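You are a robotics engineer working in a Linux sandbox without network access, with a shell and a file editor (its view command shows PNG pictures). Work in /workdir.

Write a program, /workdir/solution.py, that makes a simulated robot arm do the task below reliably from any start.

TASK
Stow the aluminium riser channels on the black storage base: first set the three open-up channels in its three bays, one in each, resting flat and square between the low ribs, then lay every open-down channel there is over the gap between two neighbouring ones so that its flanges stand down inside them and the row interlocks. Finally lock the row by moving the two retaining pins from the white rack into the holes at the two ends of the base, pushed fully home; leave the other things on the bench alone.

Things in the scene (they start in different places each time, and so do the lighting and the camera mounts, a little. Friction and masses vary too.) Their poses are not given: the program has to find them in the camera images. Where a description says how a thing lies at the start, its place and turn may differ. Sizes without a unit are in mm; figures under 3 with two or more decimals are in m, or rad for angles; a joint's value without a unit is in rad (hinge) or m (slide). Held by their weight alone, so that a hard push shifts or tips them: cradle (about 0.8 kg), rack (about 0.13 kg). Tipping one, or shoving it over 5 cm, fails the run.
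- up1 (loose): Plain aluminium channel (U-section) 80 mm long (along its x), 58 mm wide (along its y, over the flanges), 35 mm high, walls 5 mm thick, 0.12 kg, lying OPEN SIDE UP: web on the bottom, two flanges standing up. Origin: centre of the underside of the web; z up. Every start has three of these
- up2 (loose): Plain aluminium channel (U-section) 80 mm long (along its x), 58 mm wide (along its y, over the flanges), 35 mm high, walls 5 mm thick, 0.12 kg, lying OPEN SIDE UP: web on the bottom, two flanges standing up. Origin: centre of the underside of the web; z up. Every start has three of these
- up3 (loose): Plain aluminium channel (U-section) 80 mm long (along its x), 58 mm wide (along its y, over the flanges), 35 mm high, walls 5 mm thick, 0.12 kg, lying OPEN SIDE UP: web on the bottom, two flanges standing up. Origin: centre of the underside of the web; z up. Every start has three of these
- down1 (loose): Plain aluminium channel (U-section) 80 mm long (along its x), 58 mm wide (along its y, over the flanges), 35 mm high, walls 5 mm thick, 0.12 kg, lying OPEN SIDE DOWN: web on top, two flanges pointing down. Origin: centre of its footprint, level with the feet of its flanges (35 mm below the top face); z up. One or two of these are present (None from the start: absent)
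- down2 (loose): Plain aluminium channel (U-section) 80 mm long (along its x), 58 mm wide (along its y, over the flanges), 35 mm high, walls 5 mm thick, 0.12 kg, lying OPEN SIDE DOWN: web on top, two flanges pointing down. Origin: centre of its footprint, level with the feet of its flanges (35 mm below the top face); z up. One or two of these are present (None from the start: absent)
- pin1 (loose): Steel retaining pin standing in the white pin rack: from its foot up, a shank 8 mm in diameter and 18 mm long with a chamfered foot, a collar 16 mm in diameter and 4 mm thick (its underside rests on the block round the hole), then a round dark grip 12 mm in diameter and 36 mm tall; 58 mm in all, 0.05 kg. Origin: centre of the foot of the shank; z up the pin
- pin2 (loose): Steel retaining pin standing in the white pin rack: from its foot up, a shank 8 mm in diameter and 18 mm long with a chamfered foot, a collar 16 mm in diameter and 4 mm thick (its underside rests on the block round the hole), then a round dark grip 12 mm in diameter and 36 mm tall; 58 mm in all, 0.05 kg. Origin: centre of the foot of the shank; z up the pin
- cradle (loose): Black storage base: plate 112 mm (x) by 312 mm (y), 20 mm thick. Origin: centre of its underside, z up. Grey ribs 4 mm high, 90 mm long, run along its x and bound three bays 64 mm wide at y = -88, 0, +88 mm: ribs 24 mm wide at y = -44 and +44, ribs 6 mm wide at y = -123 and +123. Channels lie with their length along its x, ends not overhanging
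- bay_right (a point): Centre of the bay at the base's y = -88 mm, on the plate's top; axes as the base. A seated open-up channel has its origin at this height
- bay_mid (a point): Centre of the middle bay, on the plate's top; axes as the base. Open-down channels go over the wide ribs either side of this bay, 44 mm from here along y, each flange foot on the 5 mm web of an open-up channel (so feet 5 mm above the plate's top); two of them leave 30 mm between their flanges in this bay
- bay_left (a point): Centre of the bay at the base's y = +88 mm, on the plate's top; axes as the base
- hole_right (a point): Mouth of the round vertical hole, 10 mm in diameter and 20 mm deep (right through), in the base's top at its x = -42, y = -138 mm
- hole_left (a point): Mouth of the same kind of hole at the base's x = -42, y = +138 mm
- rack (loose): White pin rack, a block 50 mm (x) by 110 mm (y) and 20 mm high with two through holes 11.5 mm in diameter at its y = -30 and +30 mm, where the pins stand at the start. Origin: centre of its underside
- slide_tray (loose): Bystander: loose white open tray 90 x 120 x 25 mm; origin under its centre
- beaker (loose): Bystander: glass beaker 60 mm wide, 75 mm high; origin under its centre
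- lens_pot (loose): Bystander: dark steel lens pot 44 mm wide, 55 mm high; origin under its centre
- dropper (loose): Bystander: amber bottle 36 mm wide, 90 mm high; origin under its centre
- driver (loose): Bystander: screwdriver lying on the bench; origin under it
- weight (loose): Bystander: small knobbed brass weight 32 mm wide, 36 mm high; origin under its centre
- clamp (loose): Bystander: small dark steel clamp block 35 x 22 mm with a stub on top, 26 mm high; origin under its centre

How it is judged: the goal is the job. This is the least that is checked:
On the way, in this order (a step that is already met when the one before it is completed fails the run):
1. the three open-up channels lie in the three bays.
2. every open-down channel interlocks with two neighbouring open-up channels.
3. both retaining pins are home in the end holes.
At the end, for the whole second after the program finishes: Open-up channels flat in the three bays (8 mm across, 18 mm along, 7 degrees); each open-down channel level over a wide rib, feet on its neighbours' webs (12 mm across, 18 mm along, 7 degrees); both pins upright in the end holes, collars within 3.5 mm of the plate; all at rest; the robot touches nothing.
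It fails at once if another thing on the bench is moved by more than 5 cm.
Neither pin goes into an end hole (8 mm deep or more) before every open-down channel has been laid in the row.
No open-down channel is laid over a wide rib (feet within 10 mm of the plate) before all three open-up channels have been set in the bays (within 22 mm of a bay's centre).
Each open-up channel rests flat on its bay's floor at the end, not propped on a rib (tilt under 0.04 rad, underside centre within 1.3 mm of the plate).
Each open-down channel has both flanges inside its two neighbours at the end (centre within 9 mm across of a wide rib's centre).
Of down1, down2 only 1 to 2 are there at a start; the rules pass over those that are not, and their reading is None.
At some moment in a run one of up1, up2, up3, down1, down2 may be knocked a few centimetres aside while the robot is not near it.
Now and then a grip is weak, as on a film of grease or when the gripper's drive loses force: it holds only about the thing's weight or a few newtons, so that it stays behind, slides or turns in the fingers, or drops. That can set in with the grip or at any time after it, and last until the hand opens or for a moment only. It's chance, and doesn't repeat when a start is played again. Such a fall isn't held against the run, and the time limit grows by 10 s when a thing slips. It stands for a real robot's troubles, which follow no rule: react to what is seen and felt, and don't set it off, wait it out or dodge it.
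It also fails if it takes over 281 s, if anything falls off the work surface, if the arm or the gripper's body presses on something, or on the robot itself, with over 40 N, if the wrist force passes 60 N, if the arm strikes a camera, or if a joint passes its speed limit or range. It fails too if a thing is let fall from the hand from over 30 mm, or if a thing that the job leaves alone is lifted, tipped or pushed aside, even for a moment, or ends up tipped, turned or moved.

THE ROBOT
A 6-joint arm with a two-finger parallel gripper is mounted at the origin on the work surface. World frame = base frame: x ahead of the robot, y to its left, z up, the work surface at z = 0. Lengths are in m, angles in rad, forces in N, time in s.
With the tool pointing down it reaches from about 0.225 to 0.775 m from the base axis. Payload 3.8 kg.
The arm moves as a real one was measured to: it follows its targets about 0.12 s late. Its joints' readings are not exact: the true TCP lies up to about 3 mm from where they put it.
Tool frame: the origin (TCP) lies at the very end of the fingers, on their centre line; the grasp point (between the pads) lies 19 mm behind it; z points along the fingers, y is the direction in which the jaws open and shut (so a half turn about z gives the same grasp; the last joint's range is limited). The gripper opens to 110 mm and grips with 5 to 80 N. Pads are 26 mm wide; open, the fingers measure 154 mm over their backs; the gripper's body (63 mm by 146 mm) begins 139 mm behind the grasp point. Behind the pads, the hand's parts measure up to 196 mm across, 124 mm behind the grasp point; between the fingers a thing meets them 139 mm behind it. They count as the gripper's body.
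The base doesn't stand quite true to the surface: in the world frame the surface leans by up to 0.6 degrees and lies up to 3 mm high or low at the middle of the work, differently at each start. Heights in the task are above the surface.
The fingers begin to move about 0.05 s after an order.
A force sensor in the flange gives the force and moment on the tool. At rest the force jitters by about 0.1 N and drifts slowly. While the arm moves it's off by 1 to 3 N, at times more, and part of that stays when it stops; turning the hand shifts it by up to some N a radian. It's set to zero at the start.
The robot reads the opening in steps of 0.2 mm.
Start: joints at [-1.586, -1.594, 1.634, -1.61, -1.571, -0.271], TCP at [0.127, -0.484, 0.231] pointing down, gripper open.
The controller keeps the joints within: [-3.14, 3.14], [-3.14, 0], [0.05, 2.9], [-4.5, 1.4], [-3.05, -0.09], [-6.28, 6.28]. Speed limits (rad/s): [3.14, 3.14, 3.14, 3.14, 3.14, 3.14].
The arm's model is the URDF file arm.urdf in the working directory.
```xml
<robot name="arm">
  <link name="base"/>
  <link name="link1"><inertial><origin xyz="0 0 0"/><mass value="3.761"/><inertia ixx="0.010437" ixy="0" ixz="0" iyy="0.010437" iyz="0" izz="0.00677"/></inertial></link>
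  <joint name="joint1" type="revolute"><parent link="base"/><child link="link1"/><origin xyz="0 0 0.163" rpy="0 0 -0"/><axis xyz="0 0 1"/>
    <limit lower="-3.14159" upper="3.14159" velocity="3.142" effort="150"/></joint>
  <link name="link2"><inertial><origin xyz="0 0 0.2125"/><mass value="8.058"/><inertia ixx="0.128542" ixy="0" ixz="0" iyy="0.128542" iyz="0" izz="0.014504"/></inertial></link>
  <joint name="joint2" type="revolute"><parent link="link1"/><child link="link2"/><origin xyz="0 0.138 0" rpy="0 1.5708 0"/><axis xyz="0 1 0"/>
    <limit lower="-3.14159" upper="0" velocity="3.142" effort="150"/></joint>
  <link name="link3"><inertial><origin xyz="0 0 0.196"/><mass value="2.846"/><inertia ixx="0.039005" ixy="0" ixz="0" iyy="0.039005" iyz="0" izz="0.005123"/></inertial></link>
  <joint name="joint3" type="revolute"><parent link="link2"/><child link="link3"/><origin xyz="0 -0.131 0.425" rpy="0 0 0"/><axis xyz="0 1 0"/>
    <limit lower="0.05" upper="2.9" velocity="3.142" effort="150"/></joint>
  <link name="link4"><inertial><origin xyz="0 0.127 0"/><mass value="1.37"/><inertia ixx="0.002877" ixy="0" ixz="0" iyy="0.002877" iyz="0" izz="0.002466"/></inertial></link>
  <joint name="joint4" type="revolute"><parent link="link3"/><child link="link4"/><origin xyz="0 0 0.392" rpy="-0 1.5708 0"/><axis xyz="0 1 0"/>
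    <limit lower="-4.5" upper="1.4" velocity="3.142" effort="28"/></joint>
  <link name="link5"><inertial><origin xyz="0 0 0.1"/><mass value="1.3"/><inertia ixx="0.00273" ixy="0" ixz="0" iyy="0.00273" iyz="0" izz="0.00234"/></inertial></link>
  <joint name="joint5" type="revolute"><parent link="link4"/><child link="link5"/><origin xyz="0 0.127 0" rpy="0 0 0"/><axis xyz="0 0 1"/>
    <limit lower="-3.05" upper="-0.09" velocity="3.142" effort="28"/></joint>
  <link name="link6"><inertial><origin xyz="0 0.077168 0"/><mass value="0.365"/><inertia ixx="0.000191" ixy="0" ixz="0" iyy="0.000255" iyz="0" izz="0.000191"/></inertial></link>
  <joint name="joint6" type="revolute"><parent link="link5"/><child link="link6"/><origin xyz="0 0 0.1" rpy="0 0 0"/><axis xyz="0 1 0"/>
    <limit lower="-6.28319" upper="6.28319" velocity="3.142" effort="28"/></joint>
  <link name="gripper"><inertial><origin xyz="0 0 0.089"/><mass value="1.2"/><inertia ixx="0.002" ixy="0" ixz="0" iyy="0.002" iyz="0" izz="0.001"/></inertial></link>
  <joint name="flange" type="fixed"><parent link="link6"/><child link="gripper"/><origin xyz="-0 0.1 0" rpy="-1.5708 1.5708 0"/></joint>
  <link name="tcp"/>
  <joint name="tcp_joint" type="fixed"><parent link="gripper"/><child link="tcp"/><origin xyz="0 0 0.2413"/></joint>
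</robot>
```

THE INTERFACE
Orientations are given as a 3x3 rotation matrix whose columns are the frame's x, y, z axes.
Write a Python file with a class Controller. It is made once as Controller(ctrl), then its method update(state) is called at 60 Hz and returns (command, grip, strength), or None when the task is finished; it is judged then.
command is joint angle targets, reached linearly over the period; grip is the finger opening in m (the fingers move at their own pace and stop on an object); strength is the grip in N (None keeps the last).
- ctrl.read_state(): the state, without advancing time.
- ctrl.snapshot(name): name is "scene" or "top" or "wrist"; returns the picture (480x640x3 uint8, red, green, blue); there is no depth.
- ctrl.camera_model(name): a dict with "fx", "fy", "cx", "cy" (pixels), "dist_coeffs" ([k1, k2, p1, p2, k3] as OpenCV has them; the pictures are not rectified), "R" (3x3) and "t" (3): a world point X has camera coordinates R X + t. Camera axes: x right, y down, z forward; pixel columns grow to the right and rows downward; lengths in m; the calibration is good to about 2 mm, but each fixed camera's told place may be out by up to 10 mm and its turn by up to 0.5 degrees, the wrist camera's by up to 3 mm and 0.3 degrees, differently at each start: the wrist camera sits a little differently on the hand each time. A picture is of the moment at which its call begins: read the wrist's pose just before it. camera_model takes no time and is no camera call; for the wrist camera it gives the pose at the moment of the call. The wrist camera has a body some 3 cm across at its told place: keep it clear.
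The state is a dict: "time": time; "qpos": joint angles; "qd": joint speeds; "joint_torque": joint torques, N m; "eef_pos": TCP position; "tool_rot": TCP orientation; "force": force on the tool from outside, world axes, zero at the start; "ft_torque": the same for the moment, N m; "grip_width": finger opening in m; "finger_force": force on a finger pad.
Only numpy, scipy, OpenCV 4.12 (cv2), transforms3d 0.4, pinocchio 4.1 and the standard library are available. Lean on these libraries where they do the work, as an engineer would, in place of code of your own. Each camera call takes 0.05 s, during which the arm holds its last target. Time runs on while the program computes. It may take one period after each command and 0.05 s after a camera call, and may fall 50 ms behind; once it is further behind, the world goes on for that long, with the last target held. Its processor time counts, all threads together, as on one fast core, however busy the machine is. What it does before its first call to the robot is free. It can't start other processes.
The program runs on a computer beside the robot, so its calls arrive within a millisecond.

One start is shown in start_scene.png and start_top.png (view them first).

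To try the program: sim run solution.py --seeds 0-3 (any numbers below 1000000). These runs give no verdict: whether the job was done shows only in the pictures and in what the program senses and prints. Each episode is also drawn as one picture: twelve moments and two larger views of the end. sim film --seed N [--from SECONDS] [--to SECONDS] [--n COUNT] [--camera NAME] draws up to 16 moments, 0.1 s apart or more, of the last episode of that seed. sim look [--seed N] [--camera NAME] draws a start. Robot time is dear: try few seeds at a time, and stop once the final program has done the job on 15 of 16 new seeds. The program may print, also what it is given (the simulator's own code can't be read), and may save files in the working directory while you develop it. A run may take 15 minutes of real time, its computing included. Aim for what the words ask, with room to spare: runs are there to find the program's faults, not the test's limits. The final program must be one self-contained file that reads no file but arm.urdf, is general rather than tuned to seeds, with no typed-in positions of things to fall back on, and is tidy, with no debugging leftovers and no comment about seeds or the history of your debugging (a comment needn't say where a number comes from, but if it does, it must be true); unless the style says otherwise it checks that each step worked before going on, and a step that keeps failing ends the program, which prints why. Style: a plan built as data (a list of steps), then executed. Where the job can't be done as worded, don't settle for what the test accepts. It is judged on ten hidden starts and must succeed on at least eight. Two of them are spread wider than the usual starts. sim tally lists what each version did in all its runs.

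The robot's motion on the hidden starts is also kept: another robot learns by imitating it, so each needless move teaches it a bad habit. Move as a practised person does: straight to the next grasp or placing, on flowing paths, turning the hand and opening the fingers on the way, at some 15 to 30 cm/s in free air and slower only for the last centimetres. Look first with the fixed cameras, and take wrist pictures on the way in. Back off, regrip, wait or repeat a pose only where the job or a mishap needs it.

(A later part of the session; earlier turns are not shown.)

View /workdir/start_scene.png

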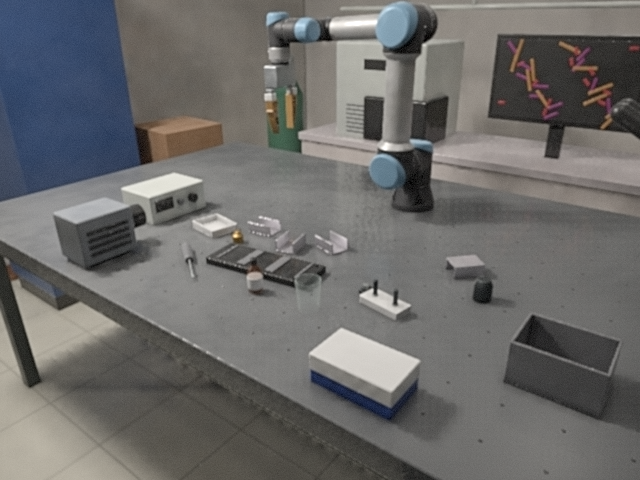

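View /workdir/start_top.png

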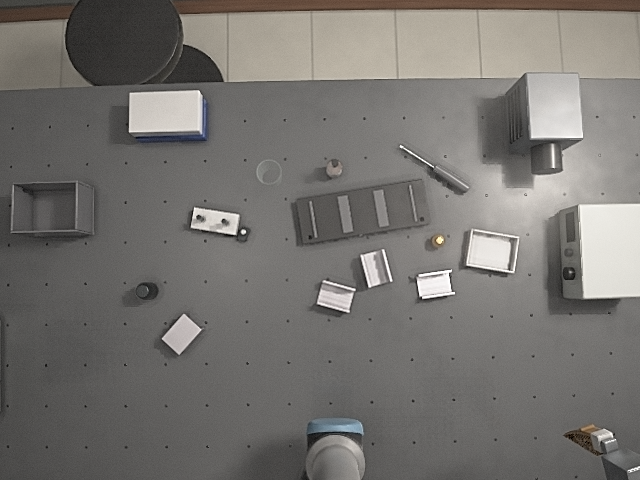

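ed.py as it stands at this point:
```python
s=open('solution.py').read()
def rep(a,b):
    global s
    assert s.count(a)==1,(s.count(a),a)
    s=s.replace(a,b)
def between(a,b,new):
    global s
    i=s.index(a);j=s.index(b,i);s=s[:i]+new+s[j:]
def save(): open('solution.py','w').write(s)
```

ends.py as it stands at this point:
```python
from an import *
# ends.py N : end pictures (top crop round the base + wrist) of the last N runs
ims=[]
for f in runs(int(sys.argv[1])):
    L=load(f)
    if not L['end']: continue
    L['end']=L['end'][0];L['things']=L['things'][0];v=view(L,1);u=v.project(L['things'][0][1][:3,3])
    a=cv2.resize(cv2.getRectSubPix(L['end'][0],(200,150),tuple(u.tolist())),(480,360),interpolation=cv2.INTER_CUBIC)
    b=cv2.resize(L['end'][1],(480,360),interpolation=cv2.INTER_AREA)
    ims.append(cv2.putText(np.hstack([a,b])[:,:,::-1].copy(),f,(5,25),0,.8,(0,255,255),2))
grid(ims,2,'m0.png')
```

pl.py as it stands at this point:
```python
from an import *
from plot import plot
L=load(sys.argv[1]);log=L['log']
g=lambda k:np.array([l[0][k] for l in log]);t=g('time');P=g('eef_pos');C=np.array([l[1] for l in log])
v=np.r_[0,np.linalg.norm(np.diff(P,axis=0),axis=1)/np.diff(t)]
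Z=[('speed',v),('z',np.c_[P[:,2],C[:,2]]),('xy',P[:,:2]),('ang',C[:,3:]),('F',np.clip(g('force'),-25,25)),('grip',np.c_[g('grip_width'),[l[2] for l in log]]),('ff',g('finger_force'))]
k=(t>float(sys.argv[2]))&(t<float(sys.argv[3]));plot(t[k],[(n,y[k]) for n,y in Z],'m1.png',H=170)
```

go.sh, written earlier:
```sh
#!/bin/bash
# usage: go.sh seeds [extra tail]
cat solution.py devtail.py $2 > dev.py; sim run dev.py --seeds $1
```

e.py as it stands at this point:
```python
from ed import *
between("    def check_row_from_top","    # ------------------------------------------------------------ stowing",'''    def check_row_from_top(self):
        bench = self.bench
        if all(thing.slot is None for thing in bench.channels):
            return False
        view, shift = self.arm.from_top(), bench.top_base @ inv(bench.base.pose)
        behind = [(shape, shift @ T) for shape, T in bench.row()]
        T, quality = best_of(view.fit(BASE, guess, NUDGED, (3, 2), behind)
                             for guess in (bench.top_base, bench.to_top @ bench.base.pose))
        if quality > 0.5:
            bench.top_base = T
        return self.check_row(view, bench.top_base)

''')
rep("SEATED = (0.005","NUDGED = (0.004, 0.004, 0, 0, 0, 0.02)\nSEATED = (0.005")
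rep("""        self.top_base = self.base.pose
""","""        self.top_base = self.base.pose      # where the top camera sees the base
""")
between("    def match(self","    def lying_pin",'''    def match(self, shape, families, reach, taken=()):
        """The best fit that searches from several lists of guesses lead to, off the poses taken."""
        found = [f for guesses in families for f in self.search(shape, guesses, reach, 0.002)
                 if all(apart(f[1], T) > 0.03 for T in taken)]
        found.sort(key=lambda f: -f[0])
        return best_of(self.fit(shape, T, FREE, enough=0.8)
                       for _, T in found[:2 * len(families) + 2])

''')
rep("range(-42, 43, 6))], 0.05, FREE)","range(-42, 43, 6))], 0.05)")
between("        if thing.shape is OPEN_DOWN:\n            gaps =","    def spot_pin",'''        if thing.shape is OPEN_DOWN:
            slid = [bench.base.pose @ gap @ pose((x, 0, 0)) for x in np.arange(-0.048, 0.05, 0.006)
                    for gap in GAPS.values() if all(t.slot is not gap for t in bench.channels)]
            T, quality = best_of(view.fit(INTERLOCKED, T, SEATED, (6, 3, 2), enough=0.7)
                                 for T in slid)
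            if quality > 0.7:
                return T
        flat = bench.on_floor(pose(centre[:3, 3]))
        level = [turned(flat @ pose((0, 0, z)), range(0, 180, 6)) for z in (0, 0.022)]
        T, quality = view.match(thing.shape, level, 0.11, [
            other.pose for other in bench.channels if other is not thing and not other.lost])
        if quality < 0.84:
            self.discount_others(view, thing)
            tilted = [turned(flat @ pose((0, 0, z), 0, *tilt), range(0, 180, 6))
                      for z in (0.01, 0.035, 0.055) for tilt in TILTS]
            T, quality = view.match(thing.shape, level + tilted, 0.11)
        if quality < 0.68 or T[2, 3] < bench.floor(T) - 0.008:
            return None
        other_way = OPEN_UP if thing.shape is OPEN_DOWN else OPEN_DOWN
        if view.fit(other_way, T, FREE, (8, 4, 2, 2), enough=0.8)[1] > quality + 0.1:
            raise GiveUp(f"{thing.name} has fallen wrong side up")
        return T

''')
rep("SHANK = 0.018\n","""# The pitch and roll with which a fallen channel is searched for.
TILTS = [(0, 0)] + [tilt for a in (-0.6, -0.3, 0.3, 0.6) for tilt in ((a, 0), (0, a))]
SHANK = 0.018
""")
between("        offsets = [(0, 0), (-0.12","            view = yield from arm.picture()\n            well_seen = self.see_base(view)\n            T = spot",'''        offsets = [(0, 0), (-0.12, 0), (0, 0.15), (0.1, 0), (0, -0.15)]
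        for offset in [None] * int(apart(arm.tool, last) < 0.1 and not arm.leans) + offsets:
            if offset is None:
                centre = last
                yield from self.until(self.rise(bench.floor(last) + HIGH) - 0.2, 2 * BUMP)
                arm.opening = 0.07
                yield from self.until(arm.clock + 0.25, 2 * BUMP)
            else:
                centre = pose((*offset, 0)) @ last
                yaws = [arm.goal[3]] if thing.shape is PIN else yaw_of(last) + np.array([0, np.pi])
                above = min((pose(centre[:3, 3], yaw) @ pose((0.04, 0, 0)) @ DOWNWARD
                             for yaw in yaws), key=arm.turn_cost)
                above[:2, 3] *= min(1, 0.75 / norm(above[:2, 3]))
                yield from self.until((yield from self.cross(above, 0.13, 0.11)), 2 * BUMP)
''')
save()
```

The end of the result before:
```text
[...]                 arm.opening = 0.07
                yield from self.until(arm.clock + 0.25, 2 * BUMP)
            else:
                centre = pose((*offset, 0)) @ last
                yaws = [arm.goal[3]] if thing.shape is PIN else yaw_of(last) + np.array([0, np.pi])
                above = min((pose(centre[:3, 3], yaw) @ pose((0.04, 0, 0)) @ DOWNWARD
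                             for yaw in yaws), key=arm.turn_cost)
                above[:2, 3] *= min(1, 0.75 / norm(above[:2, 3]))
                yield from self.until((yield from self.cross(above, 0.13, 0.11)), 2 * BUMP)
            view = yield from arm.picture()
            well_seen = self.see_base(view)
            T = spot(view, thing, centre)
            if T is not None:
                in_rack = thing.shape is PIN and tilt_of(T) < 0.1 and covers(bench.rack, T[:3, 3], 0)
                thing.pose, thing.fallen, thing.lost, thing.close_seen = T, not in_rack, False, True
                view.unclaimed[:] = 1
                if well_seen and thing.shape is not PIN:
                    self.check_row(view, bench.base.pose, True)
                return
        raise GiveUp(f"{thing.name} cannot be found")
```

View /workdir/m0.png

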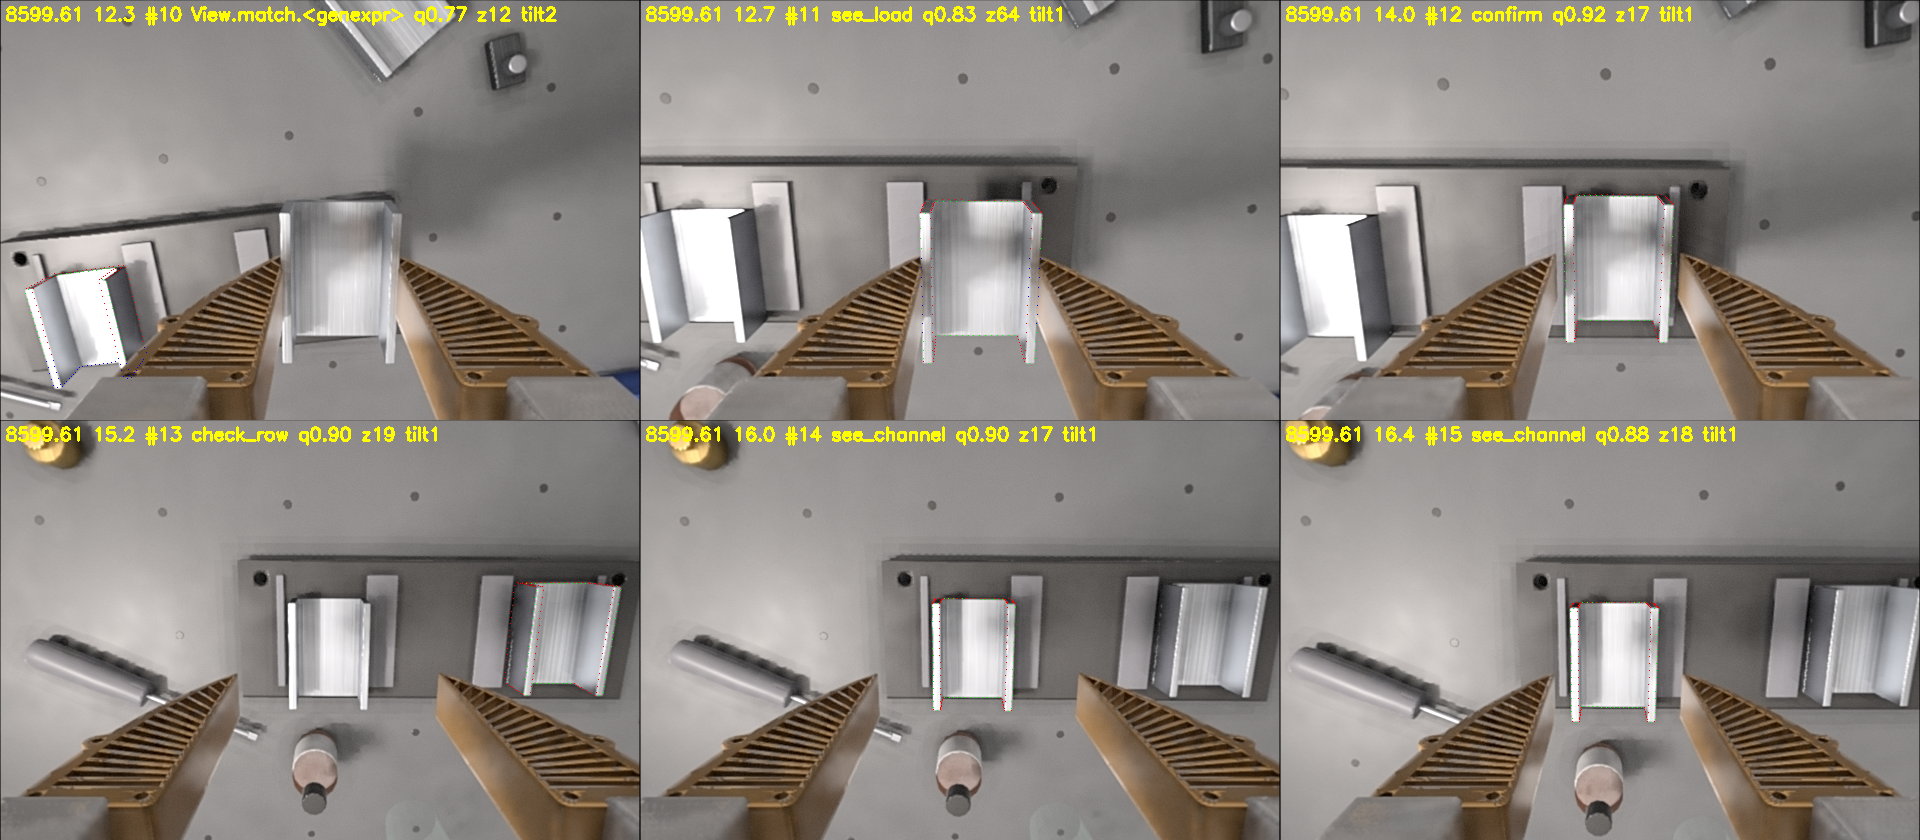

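```bash
cd /workdir && cat > e.py <<'E'
from ed import *
rep("""        T, quality = view.match(thing.shape, level, 0.11, [
            other.pose for other in bench.channels if other is not thing and not other.lost])
""","""        taken = [other.pose for other in bench.channels if other is not thing]
        T, quality = view.match(thing.shape, level, 0.11, taken)
""")
rep("""            T, quality = view.match(thing.shape, level + tilted, 0.11)
""","""            T, quality = best_of([(T, quality - 0.1), view.match(thing.shape, level + tilted, 0.11)])
""")
save()
E
python e.py; ./go.sh 101,104-110 2>&1 | cut -c1-200 | grep -v drawn
```

```text
seed 101: ran (70.47 s, 1.03 s of it while the program computed)
  peaks (forces smoothed over 0.04 s; joint_speed as a share of its limit): {'wrist_N': 18.19, 'joint_speed': 0.49}
  printed:
       [8999.54]
    33.5 s, open-up channel 1: it has come out of its place.
    33.5 s, pin 1: it must wait until the row is put right.
    38.3 s, open-down channel 2: the grip feels weak.
       [weak 8.8 N at 38.28 open-down channel 2]
    The row is stowed and locked.
seed 104: ran (61.32 s, 0.95 s of it while the program computed)
  peaks (forces smoothed over 0.04 s; joint_speed as a share of its limit): {'wrist_N': 19.25, 'joint_speed': 0.55}
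  printed:
       [8999.90]
    32.8 s, open-up channel 3: it has come out of its place.
    32.8 s, pin 2: it must wait until the row is put right.
    The row is stowed and locked.
seed 105: ran (61.08 s, 1.02 s of it while the program computed)
  peaks (forces smoothed over 0.04 s; joint_speed as a share of its limit): {'wrist_N': 17.34, 'joint_speed': 0.56}
  printed:
       [8999.61]
    32.8 s, open-up channel 2: it has come out of its place.
    32.8 s, pin 1: it must wait until the row is put right.
    The row is stowed and locked.
seed 106: ran (67.61 s, 0.74 s of it while the program computed)
  peaks (forces smoothed over 0.04 s; joint_speed as a share of its limit): {'wrist_N': 16.85, 'joint_speed': 0.56}
  printed:
       [8999.74]
    47.3 s, open-up channel 2: it has come out of its place.
    The row is stowed and locked.
seed 107: ran (39.47 s, 1.12 s of it while the program computed)
  peaks (forces smoothed over 0.04 s; joint_speed as a share of its limit): {'wrist_N': 15.52, 'joint_speed': 0.47}
  printed:
       [9142.24]
       [weak 7.5 N at 33.88 pin 2]
    The row is stowed and locked.
seed 108: ran (45.15 s, 1.25 s of it while the program computed)
  peaks (forces smoothed over 0.04 s; joint_speed as a share of its limit): {'wrist_N': 18.38, 'joint_speed': 0.58}
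  printed:
       [9152.76]
    The row is stowed and locked.
seed 109: ran (52.03 s, 1.02 s of it while the program computed)
  peaks (forces smoothed over 0.04 s; joint_speed as a share of its limit): {'wrist_N': 15.61, 'joint_speed': 0.55}
  printed:
       [9156.59]
    16.2 s, open-up channel 1: the grip feels weak.
       [weak 13.1 N at 16.20 open-up channel 1]
    The row is stowed and locked.
seed 110: ran (39.69 s, 0.97 s of it while the program computed)
  peaks (forces smoothed over 0.04 s; joint_speed as a share of its limit): {'wrist_N': 16.03, 'joint_speed': 0.42}
  printed:
       [9185.74]
    The row is stowed and locked.
8 run
```

```bash
cd /workdir && python ends.py 8; for r in 8999.54 8999.90 8999.61 8999.74; do echo == $r; python an.py $r 30 99 | grep -E "STEP|see_channel \[" | cut -c1-120; done; python pl.py 9152.76 0 46
```

View /workdir/m0.png

View /workdir/m1.png

```text
== 8999.54
31.0 STEP pin 1 -> left hole
33.8 STEP open-down channel 2 -> free place
36.1 pic38 INTERLOCKED see_channel [639.6 -60.7  23.1] yaw -0.79 tilt [-1.  -0.5] d=[-1.3 -0.5 -0.1] q=0.91
36.4 pic39 INTERLOCKED see_channel [639.7 -61.6  23. ] yaw -0.59 tilt [-1.2 -0.1] d=[ 0.1 -0.9 -0.1] q=0.89
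41.9 STEP open-up channel 1 -> right bay
43.7 STEP open-up channel 1 -> right bay
44.3 pic43 OPEN_UP see_channel [ 631.2 -107.9   18.6] yaw 2.06 tilt [-1.4  0.2] d=[ 0.6  0.  -0.5] q=0.95
44.5 pic44 OPEN_UP see_channel [ 631.  -107.8   18.5] yaw 2.07 tilt [-1.6  0.5] d=[-0.2  0.1 -0.1] q=0.95
48.4 STEP open-down channel 2 -> right gap
49.3 pic50 OPEN_DOWN see_channel [496.   29.2  -2.9] yaw 52.96 tilt [-0.  0.] d=[-0.9 -1.4  1.1] q=0.92
49.6 pic51 OPEN_DOWN see_channel [495.8  30.4  -2.8] yaw 53.02 tilt [-0.1 -0. ] d=[0.8 0.9 0. ] q=0.91
53.6 STEP pin 1 -> left hole
61.1 STEP pin 2 -> right hole
== 8999.90
31.1 STEP pin 2 -> right hole
33.0 STEP open-down channel 1 -> free place
34.7 pic38 INTERLOCKED see_channel [704.8  73.8  22.4] yaw -0.73 tilt [ 0.7 -0.6] d=[2.1 0.8 0.1] q=0.96
35.0 pic39 INTERLOCKED see_channel [704.4  73.1  22.1] yaw -0.47 tilt [ 0.7 -0.6] d=[-0.3 -0.7 -0.3] q=0.95
40.1 STEP open-up channel 3 -> middle bay
42.0 STEP open-up channel 3 -> middle bay
42.6 pic43 OPEN_UP see_channel [710.9  27.7  19.4] yaw -3.49 tilt [-0.3 -1.7] d=[-0.3 -1.2 -0.2] q=0.96
42.9 pic44 OPEN_UP see_channel [711.1  26.8  19.7] yaw -3.41 tilt [-0.2 -0.8] d=[ 0.2 -0.9  0.2] q=0.96
46.6 STEP open-down channel 1 -> left gap
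47.8 pic50 OPEN_DOWN see_channel [506.9 -51.3  -1.6] yaw -83.20 tilt [ 0.  -0.1] d=[0.9 1.4 1.4] q=0.94
48.1 pic51 OPEN_DOWN see_channel [506.3 -50.7  -1.6] yaw -83.39 tilt [-0.  -0.2] d=[-0.6 -0.5  0.1] q=0.95
52.4 STEP pin 2 -> right hole
== 8999.61
31.0 STEP pin 1 -> right hole
33.0 STEP open-down channel 1 -> free place
34.8 pic38 INTERLOCKED see_channel [572.5  40.9  26.1] yaw -2.90 tilt [-0.1 -0.3] d=[-3.8 -0.4 -0.6] q=0.94
35.0 pic39 INTERLOCKED see_channel [571.9  41.3  25.7] yaw -3.27 tilt [-0.1 -0.2] d=[-0.7  0.3 -0.5] q=0.88
40.0 STEP open-up channel 2 -> middle bay
41.9 STEP open-up channel 2 -> middle bay
42.3 pic43 OPEN_UP see_channel [562.4  -0.1  22.2] yaw 0.32 tilt [ 1.3 -0.9] d=[-0.   0.3 -0.2] q=0.92
42.5 pic44 OPEN_UP see_channel [562.1  -0.5  21.3] yaw 0.37 tilt [ 1.3 -1.2] d=[-0.3 -0.3 -0.9] q=0.90
46.4 STEP open-down channel 1 -> left gap
47.7 pic50 OPEN_DOWN see_channel [398.8 237.1   3.1] yaw 34.44 tilt [ 0. -0.] d=[0.8 0.  1.9] q=0.84
48.0 pic51 OPEN_DOWN see_channel [399.  237.1   1.7] yaw 34.40 tilt [ 0.1 -0. ] d=[ 0.1 -0.1 -1.5] q=0.87
52.4 STEP pin 1 -> right hole
== 8999.74
30.9 STEP pin 2 -> left hole
38.9 STEP pin 1 -> right hole
47.9 STEP open-down channel 2 -> free place
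49.3 pic49 INTERLOCKED see_channel [579.6 -72.5  23.9] yaw -3.43 tilt [-0.2 -0.4] d=[ 6.7  0.7 -0.4] q=0.94
49.5 pic50 INTERLOCKED see_channel [579.9 -72.5  23.5] yaw -3.58 tilt [-0.2 -0.5] d=[ 0.4  0.  -0.3] q=0.90
54.3 STEP open-up channel 2 -> left bay
56.0 STEP open-up channel 2 -> left bay
56.3 pic54 OPEN_UP see_channel [594.2 -27.7  19.3] yaw -1.20 tilt [-0.3  0.8] d=[ 0.2 -0.6  0.5] q=0.91
56.6 pic55 OPEN_UP see_channel [594.3 -27.1  19.3] yaw -1.18 tilt [-0.8  0.1] d=[ 0.1  0.6 -0. ] q=0.89
60.5 STEP open-down channel 2 -> left gap
61.4 pic61 OPEN_DOWN see_channel [427.3  87.7  -2.3] yaw -52.25 tilt [-0.   0.1] d=[ 1.3  0.5 -0.9] q=0.95
61.7 pic62 OPEN_DOWN see_channel [427.5  88.3  -2.6] yaw -52.48 tilt [-0.1  0.1] d=[-0.4  0.4 -0.3] q=0.91
```

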